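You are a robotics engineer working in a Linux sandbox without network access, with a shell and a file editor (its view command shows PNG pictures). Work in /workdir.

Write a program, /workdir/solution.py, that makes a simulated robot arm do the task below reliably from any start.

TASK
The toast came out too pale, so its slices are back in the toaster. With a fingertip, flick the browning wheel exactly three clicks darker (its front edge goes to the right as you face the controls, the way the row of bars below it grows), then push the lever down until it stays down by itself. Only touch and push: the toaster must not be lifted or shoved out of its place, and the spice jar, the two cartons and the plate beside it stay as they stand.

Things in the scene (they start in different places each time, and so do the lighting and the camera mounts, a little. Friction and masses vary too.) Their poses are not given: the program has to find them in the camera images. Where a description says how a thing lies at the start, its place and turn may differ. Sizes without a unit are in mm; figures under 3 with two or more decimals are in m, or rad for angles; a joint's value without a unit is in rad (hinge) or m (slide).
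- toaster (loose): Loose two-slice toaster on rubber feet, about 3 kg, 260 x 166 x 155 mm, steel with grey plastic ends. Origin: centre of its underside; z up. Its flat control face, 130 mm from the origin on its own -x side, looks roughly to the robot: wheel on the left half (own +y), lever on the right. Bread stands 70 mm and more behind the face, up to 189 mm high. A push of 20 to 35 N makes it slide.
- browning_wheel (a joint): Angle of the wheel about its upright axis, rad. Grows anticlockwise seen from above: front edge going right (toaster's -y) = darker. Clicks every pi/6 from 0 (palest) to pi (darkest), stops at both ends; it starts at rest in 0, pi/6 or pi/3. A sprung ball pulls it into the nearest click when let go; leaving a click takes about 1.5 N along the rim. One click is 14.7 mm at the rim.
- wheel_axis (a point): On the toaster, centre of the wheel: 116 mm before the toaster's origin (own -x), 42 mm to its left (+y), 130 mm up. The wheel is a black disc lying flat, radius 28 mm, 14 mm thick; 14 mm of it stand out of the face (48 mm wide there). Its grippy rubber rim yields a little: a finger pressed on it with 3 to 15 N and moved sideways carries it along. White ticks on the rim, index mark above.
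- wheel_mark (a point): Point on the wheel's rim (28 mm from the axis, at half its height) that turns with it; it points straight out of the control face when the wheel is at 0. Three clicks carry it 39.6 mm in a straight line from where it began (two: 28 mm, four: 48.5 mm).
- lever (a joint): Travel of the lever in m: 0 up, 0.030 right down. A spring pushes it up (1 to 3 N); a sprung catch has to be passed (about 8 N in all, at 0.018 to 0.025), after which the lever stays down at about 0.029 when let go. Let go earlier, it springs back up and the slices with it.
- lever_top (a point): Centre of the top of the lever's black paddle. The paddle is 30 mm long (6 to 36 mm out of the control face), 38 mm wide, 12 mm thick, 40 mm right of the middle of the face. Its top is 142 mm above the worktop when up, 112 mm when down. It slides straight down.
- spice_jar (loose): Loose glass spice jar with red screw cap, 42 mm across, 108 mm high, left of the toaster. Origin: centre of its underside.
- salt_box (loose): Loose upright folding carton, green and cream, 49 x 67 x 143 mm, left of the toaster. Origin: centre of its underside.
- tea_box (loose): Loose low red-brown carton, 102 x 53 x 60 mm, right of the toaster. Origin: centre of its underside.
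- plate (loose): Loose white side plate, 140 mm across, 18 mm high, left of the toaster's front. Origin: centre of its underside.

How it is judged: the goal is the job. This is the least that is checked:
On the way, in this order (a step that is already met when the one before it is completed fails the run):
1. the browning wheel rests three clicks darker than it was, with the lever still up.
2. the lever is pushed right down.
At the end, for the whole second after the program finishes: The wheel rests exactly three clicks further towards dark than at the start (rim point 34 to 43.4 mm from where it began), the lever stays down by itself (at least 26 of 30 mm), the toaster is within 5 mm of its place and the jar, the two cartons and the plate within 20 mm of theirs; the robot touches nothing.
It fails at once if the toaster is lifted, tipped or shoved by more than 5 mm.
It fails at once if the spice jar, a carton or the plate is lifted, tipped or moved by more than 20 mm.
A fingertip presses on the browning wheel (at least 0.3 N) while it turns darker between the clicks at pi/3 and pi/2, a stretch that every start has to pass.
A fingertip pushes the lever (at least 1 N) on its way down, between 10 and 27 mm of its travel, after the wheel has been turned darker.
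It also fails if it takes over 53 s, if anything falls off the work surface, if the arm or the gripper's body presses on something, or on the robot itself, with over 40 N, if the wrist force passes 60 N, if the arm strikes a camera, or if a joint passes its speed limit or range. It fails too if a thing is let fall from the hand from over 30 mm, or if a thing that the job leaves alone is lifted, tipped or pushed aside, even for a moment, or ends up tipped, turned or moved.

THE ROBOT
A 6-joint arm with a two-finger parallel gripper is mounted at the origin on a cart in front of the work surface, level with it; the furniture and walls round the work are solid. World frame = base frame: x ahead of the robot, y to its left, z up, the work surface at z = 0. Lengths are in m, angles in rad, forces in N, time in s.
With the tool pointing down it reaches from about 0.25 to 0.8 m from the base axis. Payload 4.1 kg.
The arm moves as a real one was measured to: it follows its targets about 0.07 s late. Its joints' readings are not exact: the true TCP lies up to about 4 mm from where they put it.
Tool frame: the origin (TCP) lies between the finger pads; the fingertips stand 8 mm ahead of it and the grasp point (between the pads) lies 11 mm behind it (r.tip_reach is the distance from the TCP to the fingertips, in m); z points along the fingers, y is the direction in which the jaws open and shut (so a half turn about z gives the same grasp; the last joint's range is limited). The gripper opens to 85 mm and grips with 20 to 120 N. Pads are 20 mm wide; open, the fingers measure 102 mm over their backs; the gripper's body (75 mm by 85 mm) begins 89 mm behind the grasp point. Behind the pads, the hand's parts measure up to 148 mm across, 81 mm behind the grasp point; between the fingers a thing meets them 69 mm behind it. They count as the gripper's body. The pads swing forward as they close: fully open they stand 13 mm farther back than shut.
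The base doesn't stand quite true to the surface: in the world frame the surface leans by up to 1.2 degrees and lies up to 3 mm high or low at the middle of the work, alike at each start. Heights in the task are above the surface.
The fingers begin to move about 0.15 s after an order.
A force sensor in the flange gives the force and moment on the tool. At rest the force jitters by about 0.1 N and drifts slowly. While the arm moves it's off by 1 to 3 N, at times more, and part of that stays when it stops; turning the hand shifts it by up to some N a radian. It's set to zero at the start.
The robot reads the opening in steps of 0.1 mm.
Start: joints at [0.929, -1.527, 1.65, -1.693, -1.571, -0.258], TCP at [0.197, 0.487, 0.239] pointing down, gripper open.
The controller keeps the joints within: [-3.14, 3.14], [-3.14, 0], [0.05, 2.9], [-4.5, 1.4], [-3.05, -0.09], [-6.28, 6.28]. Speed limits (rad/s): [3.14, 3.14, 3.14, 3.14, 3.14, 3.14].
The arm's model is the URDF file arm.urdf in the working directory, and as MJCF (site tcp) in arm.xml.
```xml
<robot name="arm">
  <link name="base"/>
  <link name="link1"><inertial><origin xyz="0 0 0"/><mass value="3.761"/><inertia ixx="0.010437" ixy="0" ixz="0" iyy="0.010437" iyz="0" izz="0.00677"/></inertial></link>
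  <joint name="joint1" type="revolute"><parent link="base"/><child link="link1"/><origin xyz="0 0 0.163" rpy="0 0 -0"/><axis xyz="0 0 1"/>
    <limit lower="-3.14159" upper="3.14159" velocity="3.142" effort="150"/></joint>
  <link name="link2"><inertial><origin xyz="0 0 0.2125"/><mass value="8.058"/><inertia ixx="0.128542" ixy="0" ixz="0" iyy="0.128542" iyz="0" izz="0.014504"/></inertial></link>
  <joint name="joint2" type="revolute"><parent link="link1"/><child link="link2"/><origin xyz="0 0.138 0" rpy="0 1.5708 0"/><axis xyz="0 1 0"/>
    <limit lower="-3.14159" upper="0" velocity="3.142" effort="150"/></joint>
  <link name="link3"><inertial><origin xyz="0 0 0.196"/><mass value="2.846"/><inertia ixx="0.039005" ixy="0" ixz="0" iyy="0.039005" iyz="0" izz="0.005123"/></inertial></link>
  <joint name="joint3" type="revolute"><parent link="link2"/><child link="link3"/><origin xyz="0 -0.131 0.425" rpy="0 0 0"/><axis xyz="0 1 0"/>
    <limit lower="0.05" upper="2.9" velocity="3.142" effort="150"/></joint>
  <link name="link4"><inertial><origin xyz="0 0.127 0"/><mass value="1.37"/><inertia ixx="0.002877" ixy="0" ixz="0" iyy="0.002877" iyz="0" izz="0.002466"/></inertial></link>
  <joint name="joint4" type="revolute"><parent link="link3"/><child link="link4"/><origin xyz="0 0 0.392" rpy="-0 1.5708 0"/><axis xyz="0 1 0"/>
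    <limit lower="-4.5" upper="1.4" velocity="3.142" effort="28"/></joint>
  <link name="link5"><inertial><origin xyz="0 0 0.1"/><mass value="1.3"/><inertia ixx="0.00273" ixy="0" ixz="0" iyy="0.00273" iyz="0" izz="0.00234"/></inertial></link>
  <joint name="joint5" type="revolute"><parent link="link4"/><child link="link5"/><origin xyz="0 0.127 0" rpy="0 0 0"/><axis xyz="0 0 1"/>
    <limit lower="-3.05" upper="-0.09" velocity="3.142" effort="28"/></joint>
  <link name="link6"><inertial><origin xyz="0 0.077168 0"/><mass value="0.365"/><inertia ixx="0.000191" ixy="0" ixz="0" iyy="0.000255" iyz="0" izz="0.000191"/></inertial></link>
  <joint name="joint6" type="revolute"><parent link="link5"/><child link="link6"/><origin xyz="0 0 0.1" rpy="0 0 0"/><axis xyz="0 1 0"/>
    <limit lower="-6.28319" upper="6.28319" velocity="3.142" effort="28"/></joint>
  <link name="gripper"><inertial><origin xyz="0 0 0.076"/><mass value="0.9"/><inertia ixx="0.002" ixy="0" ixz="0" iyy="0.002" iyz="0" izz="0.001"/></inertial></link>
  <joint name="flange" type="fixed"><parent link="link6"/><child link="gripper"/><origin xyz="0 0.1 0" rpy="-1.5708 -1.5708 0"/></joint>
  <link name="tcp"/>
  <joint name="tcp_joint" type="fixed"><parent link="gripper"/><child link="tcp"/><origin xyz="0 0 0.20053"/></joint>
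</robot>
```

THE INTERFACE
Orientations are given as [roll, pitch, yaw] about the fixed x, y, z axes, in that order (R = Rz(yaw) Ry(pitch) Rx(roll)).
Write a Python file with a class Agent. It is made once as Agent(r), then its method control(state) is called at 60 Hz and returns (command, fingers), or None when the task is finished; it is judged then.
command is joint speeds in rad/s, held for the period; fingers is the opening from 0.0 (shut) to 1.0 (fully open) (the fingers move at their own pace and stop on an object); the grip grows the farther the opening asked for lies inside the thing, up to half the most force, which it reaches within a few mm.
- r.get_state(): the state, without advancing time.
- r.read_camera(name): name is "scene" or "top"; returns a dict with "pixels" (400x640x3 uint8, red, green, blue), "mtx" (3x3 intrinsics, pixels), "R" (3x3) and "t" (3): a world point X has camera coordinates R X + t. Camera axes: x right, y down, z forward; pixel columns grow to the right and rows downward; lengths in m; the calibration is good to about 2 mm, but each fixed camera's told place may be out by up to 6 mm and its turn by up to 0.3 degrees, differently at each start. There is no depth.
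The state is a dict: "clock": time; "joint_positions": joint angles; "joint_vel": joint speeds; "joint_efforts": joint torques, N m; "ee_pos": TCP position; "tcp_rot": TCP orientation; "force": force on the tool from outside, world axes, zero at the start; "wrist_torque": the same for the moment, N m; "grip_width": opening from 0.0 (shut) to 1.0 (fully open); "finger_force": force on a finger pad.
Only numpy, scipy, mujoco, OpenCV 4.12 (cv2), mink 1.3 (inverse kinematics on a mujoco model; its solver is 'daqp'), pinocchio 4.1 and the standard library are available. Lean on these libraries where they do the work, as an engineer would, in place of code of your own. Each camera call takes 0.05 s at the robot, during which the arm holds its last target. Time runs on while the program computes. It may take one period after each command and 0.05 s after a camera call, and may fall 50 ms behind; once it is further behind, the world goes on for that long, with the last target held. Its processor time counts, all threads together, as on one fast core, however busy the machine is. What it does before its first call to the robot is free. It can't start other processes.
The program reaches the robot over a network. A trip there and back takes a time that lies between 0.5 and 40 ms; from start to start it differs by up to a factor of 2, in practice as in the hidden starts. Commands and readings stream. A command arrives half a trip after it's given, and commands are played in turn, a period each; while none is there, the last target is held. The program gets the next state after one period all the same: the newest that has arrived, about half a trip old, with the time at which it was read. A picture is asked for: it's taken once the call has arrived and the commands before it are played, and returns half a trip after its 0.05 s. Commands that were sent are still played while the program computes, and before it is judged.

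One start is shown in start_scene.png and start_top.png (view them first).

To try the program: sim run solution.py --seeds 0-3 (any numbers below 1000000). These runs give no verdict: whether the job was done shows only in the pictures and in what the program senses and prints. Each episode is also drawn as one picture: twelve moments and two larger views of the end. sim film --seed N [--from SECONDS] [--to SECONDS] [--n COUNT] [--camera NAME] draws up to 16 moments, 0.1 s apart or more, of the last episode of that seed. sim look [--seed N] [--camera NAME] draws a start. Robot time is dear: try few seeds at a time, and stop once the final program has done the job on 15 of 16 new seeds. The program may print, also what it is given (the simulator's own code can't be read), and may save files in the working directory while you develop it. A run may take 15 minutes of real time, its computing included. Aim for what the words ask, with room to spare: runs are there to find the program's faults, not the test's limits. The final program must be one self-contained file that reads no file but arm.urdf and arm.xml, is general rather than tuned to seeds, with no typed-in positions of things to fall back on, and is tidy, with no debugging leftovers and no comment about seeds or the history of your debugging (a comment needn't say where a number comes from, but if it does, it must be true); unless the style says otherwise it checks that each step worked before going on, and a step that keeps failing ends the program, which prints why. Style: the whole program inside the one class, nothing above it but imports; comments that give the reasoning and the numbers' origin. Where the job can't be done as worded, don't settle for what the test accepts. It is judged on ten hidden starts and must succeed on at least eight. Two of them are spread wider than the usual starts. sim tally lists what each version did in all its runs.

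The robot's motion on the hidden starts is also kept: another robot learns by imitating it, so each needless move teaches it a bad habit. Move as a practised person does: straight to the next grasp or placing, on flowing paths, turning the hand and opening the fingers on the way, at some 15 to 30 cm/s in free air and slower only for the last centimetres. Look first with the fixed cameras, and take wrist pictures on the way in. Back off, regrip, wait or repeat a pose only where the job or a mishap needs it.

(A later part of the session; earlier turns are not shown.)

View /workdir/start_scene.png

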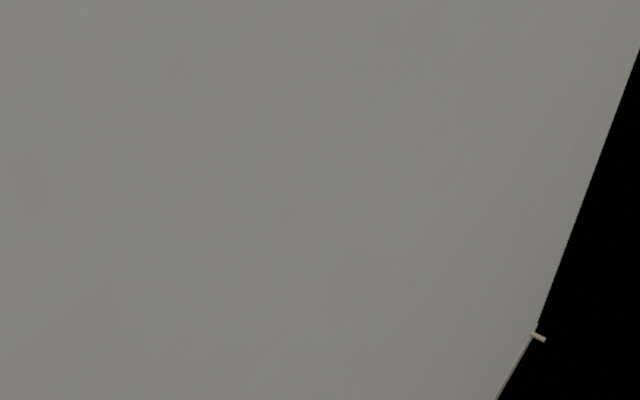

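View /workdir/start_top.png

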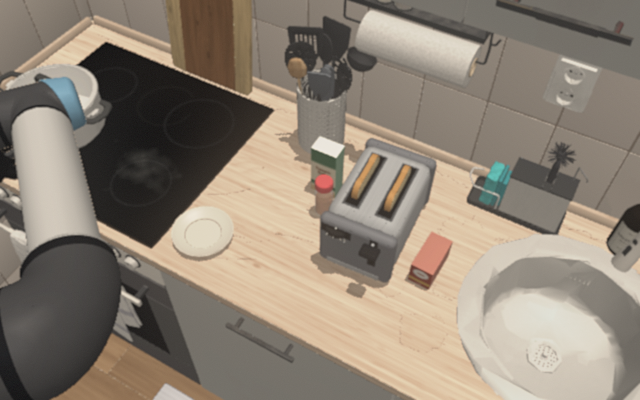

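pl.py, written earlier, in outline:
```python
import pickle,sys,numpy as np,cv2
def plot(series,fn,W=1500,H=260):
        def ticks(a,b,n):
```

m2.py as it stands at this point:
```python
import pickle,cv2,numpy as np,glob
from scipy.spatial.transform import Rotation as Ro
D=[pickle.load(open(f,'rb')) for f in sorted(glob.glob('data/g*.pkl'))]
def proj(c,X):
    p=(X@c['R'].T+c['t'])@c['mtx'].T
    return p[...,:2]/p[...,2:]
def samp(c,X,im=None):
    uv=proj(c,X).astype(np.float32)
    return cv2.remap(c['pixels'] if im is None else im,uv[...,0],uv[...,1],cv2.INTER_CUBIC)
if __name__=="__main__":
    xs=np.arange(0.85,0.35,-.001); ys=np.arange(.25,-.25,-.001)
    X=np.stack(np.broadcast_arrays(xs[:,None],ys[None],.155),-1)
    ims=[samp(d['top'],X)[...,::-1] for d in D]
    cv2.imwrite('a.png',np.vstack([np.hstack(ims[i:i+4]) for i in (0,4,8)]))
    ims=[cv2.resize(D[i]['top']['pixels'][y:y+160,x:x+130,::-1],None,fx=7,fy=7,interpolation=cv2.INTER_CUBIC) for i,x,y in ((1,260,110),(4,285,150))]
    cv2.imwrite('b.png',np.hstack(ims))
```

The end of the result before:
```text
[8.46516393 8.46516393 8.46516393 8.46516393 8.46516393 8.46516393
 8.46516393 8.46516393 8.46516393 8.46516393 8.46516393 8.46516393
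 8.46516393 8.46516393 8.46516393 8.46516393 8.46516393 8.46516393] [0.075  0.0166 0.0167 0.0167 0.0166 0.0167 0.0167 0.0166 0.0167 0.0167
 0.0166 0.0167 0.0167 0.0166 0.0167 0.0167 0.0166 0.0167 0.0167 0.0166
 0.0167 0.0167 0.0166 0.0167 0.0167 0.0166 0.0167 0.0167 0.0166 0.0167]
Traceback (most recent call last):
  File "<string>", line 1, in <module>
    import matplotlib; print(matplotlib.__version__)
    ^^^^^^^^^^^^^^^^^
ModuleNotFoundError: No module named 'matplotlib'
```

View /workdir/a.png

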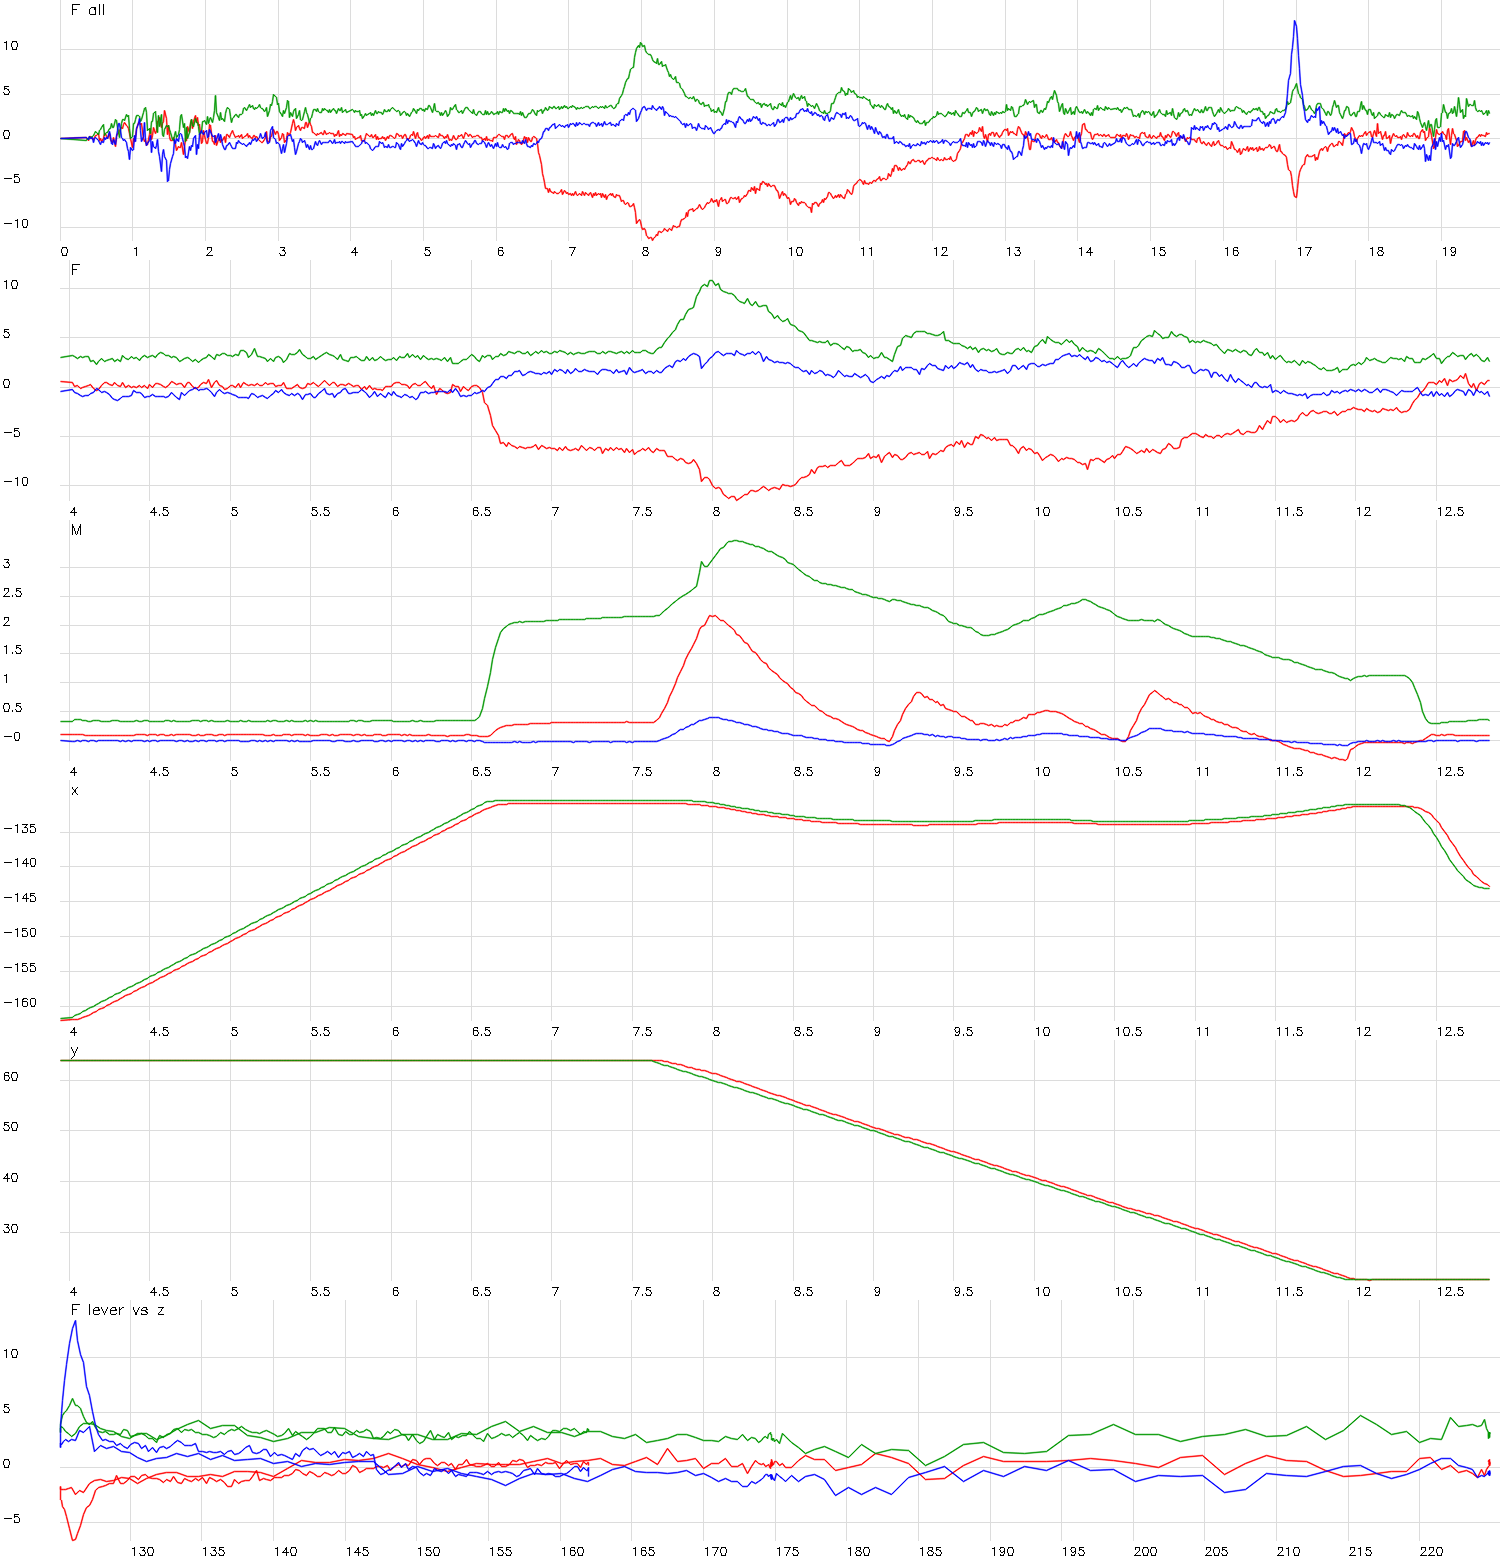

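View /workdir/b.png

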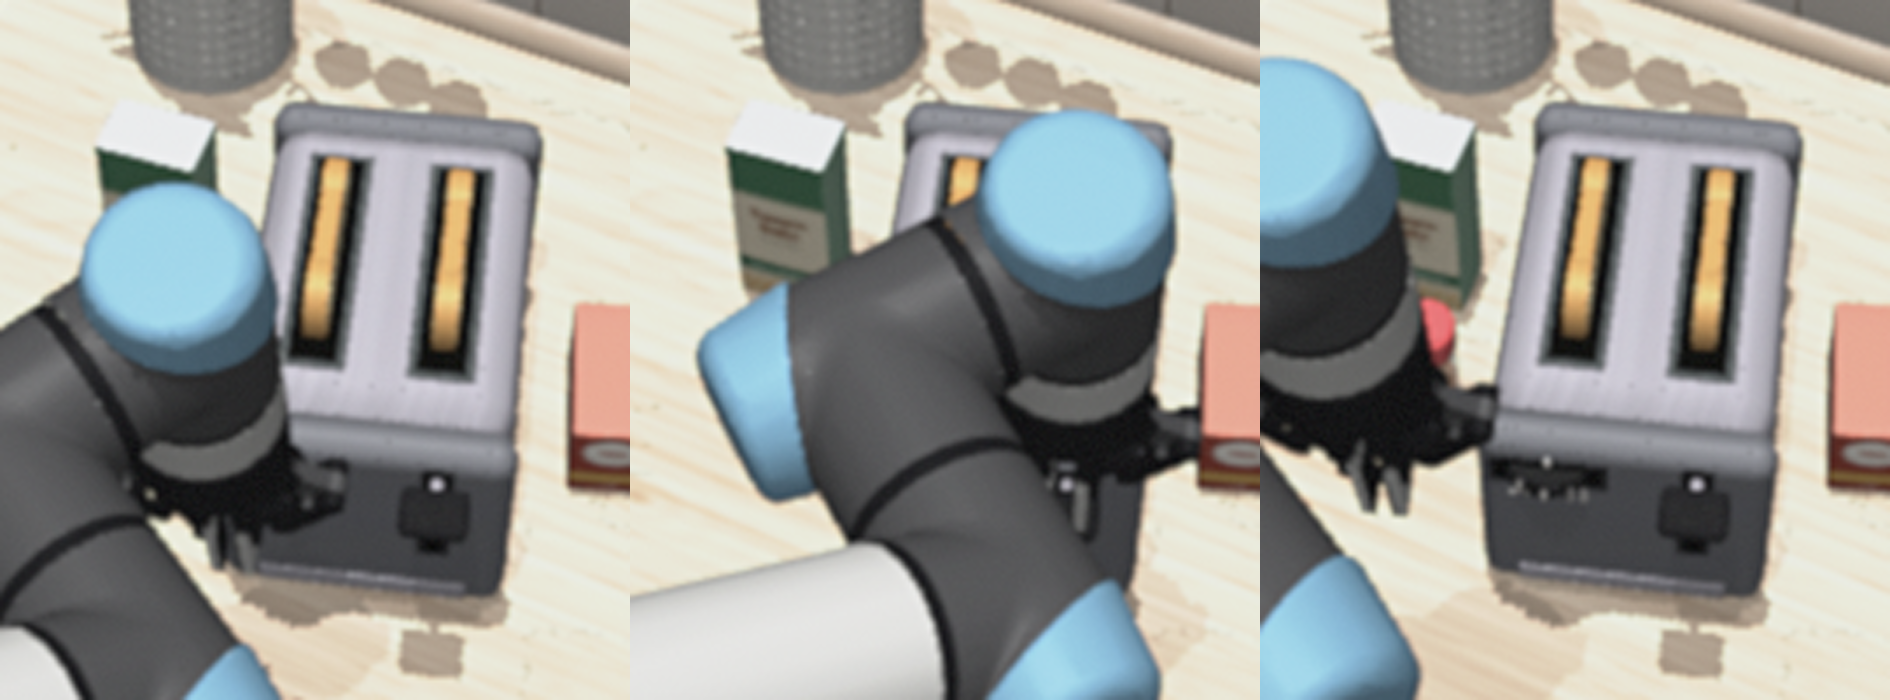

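```bash
cd /workdir; cat > an.py <<'E'
from pl import *
from m2 import proj
from scipy.spatial.transform import Rotation as Ro
I,ph,t,P,C,F,M,g=load(12)
Rt=Ro.from_euler('xyz',g('tcp_rot')).as_matrix()
f=np.einsum('nji,nj->ni',Rt,g('force')); m=np.einsum('nji,nj->ni',Rt,g('wrist_torque'))
z=(t>5)&(t<6.3); f-=f[z].mean(0); m-=m[z].mean(0)
print('noise',f[z].std(0),m[z].std(0))
for a,b in [(6.8,7.5),(7.75,7.88),(7.95,8.3),(8.3,8.7),(8.7,9.1),(9.2,9.5),(9.5,10),(10,10.5),(10.6,11),(11,11.5),(11.5,12),(15.7,16.7),(16.95,17.03)]:
    k=(t>a)&(t<b); print(a,f[k].mean(0).round(2),m[k].mean(0).round(3), (m[k,1].mean()/f[k,0].mean()).round(3),(m[k,2].mean()/f[k,0].mean()).round(4))
k=(t>6.8)&(t<12); A=np.c_[f[k],np.ones(k.sum())]; print(np.linalg.lstsq(np.c_[m[k,:2],np.ones(k.sum())],f[k],rcond=None)[0])
c=I['c3']; im=cv2.resize(c['pixels'][...,::-1],None,fx=10,fy=10,interpolation=cv2.INTER_CUBIC)
p=g('ee_pos')[-1]
for x in(-.01,.01):
  for y in(-.0127,-.0042,.0042,.0127):
    u=proj(c,p+Rt[-1]@[x,y,.008]); cv2.circle(im,tuple((u*10+4.5).astype(int)),3,(0,0,255),-1)
cv2.imwrite('b.png',im[2200:3100,2200:3300])
k=(t>16.5)&(t<18)
plot([('f',t[k],f[k].T),('m',t[k],m[k].T),('z',t[k],[P[k,2],C[k,2]])],'a.png')
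E
python3 an.py
cat > close.py <<'E'
exec(open('exp.py').read().replace('class Agent','class Base'))
class Agent(Base):
    def run(s):
        s.q=np.array(s.st['joint_positions']); s.p,s.R=s.fk(s.q); s.grip=0.
        c=s.r.read_camera('top'); eye=-c['R'].T@c['t']; p=eye+c['R'][2]*.62
        print(p)
        z=np.array([c['R'][0][0],c['R'][0][1],0]); z/=np.linalg.norm(z)
        x=np.array([0,0,1.]); x=-c['R'][2]-z*(-c['R'][2]@z); x/=np.linalg.norm(x)
        R=np.c_[x,np.cross(z,x),z]
        yield from s.move(np.array([.45,.2,.5]),Rotation.from_euler('x',np.pi).as_matrix(),2)
        R=Rotation.from_euler('z',.5).as_matrix()@Rotation.from_euler('x',np.pi).as_matrix()
        R=Rotation.from_rotvec(-.9*np.array([np.cos(.5),np.sin(.5),0])).as_matrix()@R
        yield from s.move(np.array([.33,-.15,.55]),R,2); yield from s.hold(.3); s.snap('a'); s.info['sa']=s.st
        yield from s.move(s.p,R@Rotation.from_euler('z',np.pi/2).as_matrix(),1.5); yield from s.hold(.3); s.snap('b'); s.info['sb']=s.st
E
```

View /workdir/b.png

View /workdir/a.png

```text
noise [0.23873033 0.29270733 0.26591045] [0.00550614 0.0042338  0.00449987]
6.8 [-5.79 -0.45 -3.57] [ 0.202 -1.764  0.057] 0.304 -0.0099
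7.75 [-6.75 -3.94 -5.08] [ 1.215 -2.168  0.044] 0.321 -0.0065
7.95 [-9.73 -6.32 -6.18] [ 1.816 -3.009  0.046] 0.309 -0.0047
8.3 [-8.88 -3.11 -4.78] [ 0.807 -2.692  0.06 ] 0.303 -0.0068
8.7 [-7.1  -0.63 -3.34] [ 0.102 -2.235  0.057] 0.315 -0.008
9.2 [-6.06 -2.24 -4.01] [ 0.594 -1.914  0.026] 0.316 -0.0043
9.5 [-5.14 -0.73 -3.79] [ 0.24 -1.61  0.01] 0.313 -0.002
10 [-6.59 -1.04 -4.96] [ 0.241 -1.975 -0.039] 0.3 0.0059
10.6 [-5.46 -1.95 -4.38] [ 0.564 -1.658 -0.052] 0.303 0.0096
11 [-4.31 -0.75 -2.44] [ 0.139 -1.327 -0.04 ] 0.308 0.0092
11.5 [-2.87  0.83 -0.72] [-0.3   -0.908 -0.021] 0.316 0.0072
15.7 [-0.65 -0.04 -2.43] [ 0.07  -0.204 -0.   ] 0.313 0.0003
16.95 [ -3.54  -2.69 -13.97] [ 0.86  -1.187  0.007] 0.336 -0.002
[[ 0.1388189  -3.36184014 -0.72448517]
 [ 3.36529874  0.11247159  1.58538895]
 [ 0.17803271  0.09630545 -0.51560988]]
```

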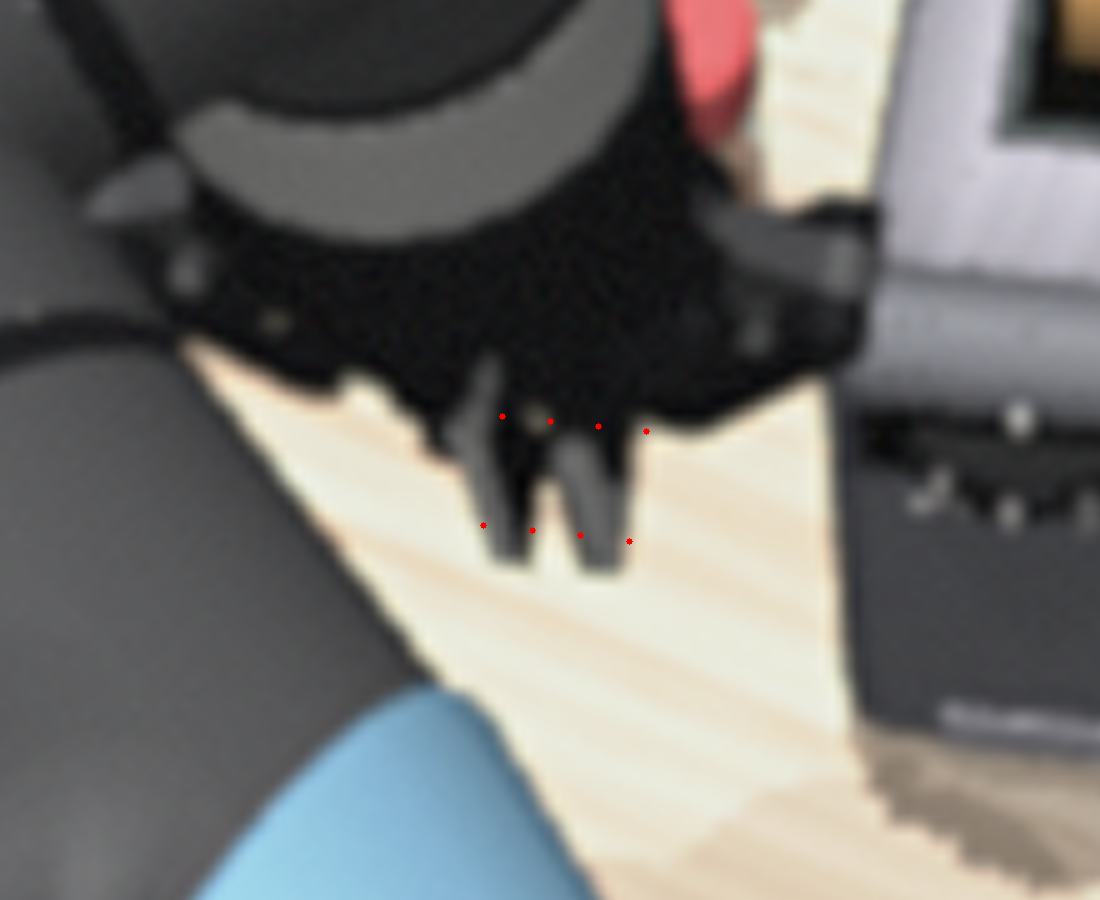

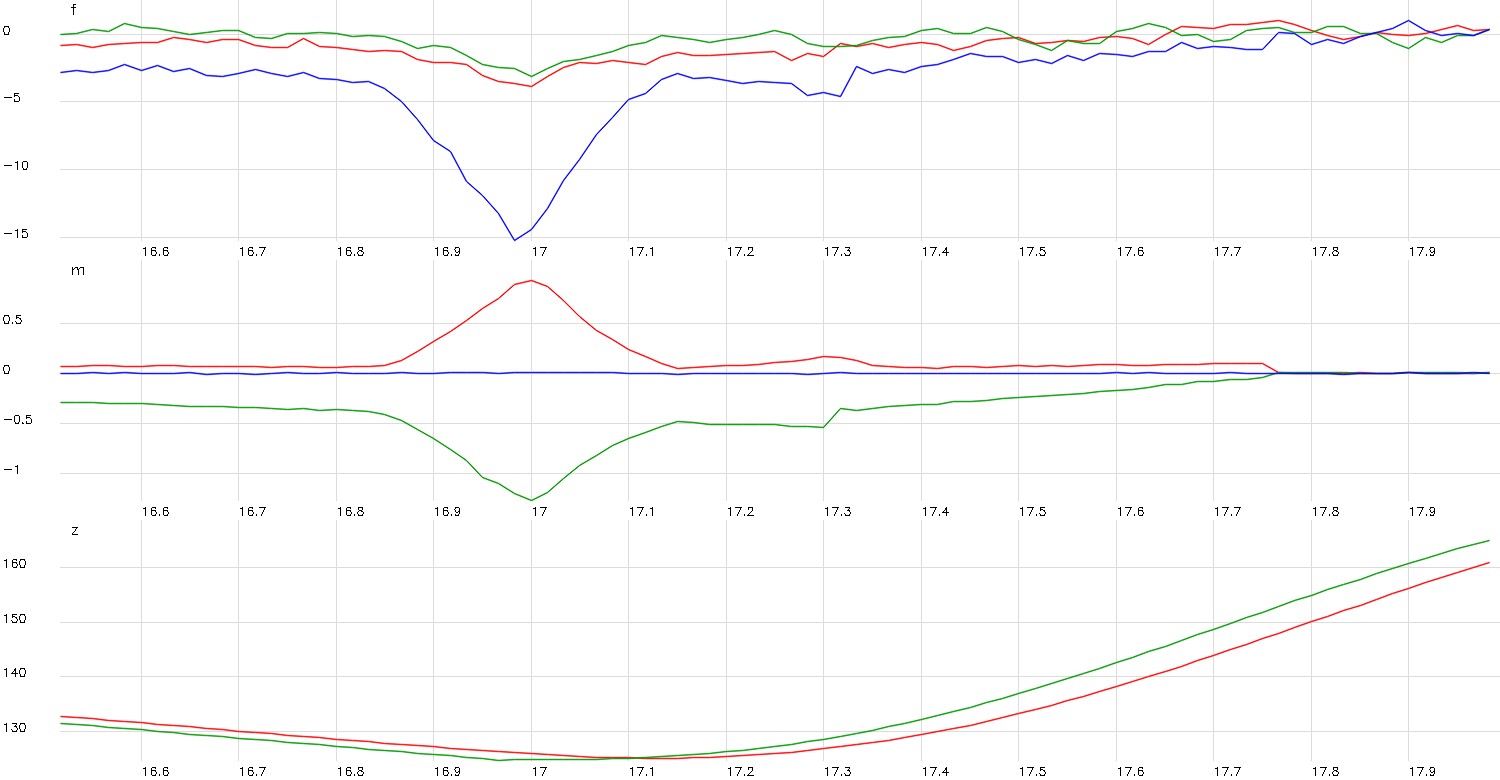

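```bash
cd /workdir; python3 - <<'E'
s=open('exp.py').read().replace('class Agent','class Base')+open('close.py').read().split('\n',1)[1]
open('close2.py','w').write(s)
E
sim run close2.py --seeds 4; cat > an2.py <<'E'
import pickle,cv2,numpy as np
from m2 import samp
from scipy.spatial.transform import Rotation as Ro
log,I=pickle.load(open('data/e13.pkl','rb')); o=[]
for k in 'ab':
    c=I[k]; st=I['s'+k]; R=Ro.from_euler('xyz',st['tcp_rot']).as_matrix(); e=R.T@(-c['R'].T@c['t']-st['ee_pos']); print(e)
    a=np.arange(-.06,.06,.0002)[None]; z=np.arange(-.12,.03,.0002)[:,None]
    X=np.stack(np.broadcast_arrays(*((0,a,z) if abs(e[0])>abs(e[1]) else (a,0,z))),-1)
    im=samp(c,X@R.T+st['ee_pos'])[...,::-1]; im=(255*(im/255)**.6).astype(np.uint8)
    for i in range(0,750,50): im[i,:]=im[i,:]//2+[0,0,100]
    for i in range(0,600,50): im[:,i]=im[:,i]//2+[0,0,100]
    o.append(im)
cv2.imwrite('b.png',np.hstack(o))
E
python3 an2.py
```

View /workdir/b.png

```text
seed 4: ran (7.56 s)
  peaks (forces smoothed over 0.04 s; joint_speed as a share of its limit): {'wrist_N': 0.89, 'joint_speed': 0.62}
  printed:
    [ 0.24103405 -0.15172652  0.64490456]
    saved 13
seed 4 drawn, picture: /workdir/pics/film_14_4.png
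1 run
[-0.45804098  0.42810495 -0.40226391]
[ 0.42810664  0.45803941 -0.40226391]
```

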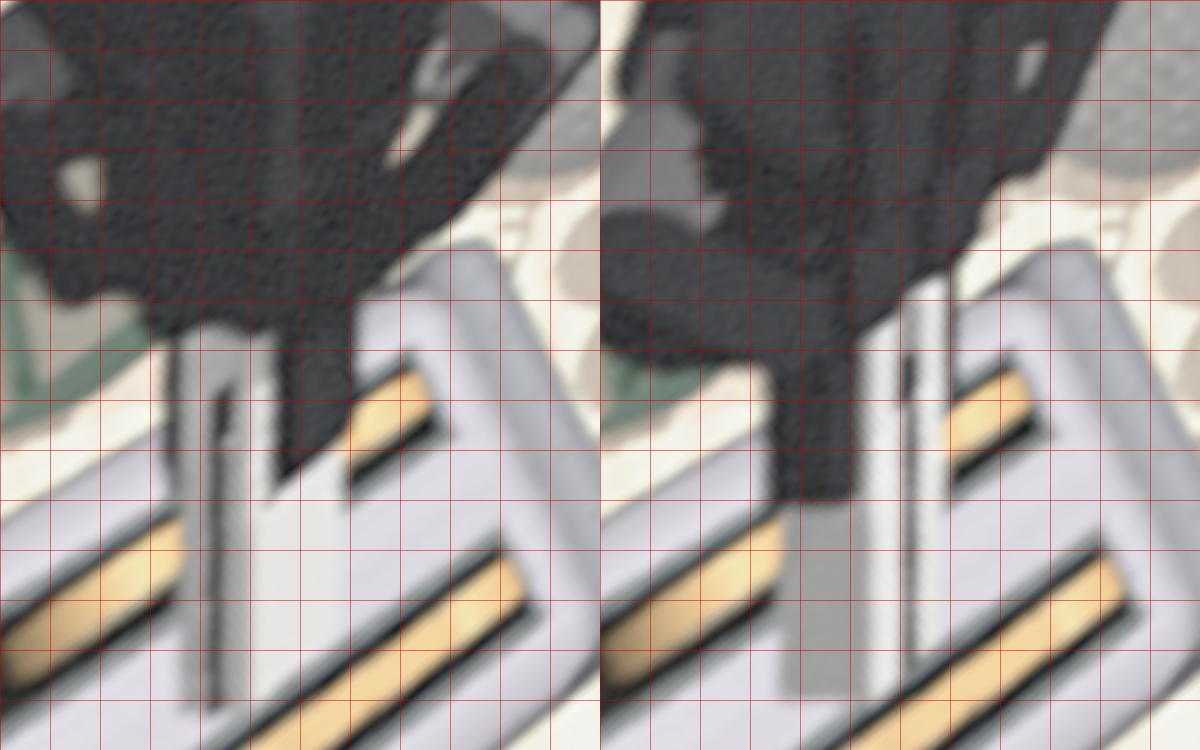

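```bash
cd /workdir; cat > an3.py <<'E'
from pl import *
from scipy.optimize import least_squares
from scipy.spatial.transform import Rotation as Ro
I,ph,t,P,C,F,M,g=load(12)
Rt=Ro.from_euler('xyz',g('tcp_rot')).as_matrix()
m=np.einsum('nji,nj->ni',Rt,g('wrist_torque')); z=(t>5)&(t<6.3); m-=m[z].mean(0)
f=np.c_[m[:,1],m[:,0]]/.3085
k=(t>6.5)&(t<12.5)&(np.hypot(*f.T)>.7)
def geo(q):
    cx,cy,w,kn,ky,gp=q
    x=P[k,0]-cx; y=P[k,1]+f[k,1]*ky-cy
    d=abs(y)-np.clip(abs(y),gp,w); d*=np.sign(y); r=np.hypot(x,d); n=np.c_[x,d]/r[:,None]
    return 28-r,(n*f[k]).sum(1),-n[:,0]*f[k,1]+n[:,1]*f[k,0]
def res(q):
    p,fn,ft=geo(q); return p-fn*q[3]
r=least_squares(res,[-107,43,11,.2,.1,4]); print(r.x,r.fun.std())
p,fn,ft=geo(r.x)
plot([('res',t[k],r.fun),('fn ft',t[k],[fn,ft]),('fn vs pen',p,fn),('ft',-P[k,1],[ft,f[k,1]])],'a.png')
E
python3 an3.py
```

View /workdir/a.png

```text
[-1.06513457e+02  4.23194733e+01  9.16501642e+00  1.03844105e-01
  7.31872621e-02  5.15082936e+00] 0.08319951479380325
```

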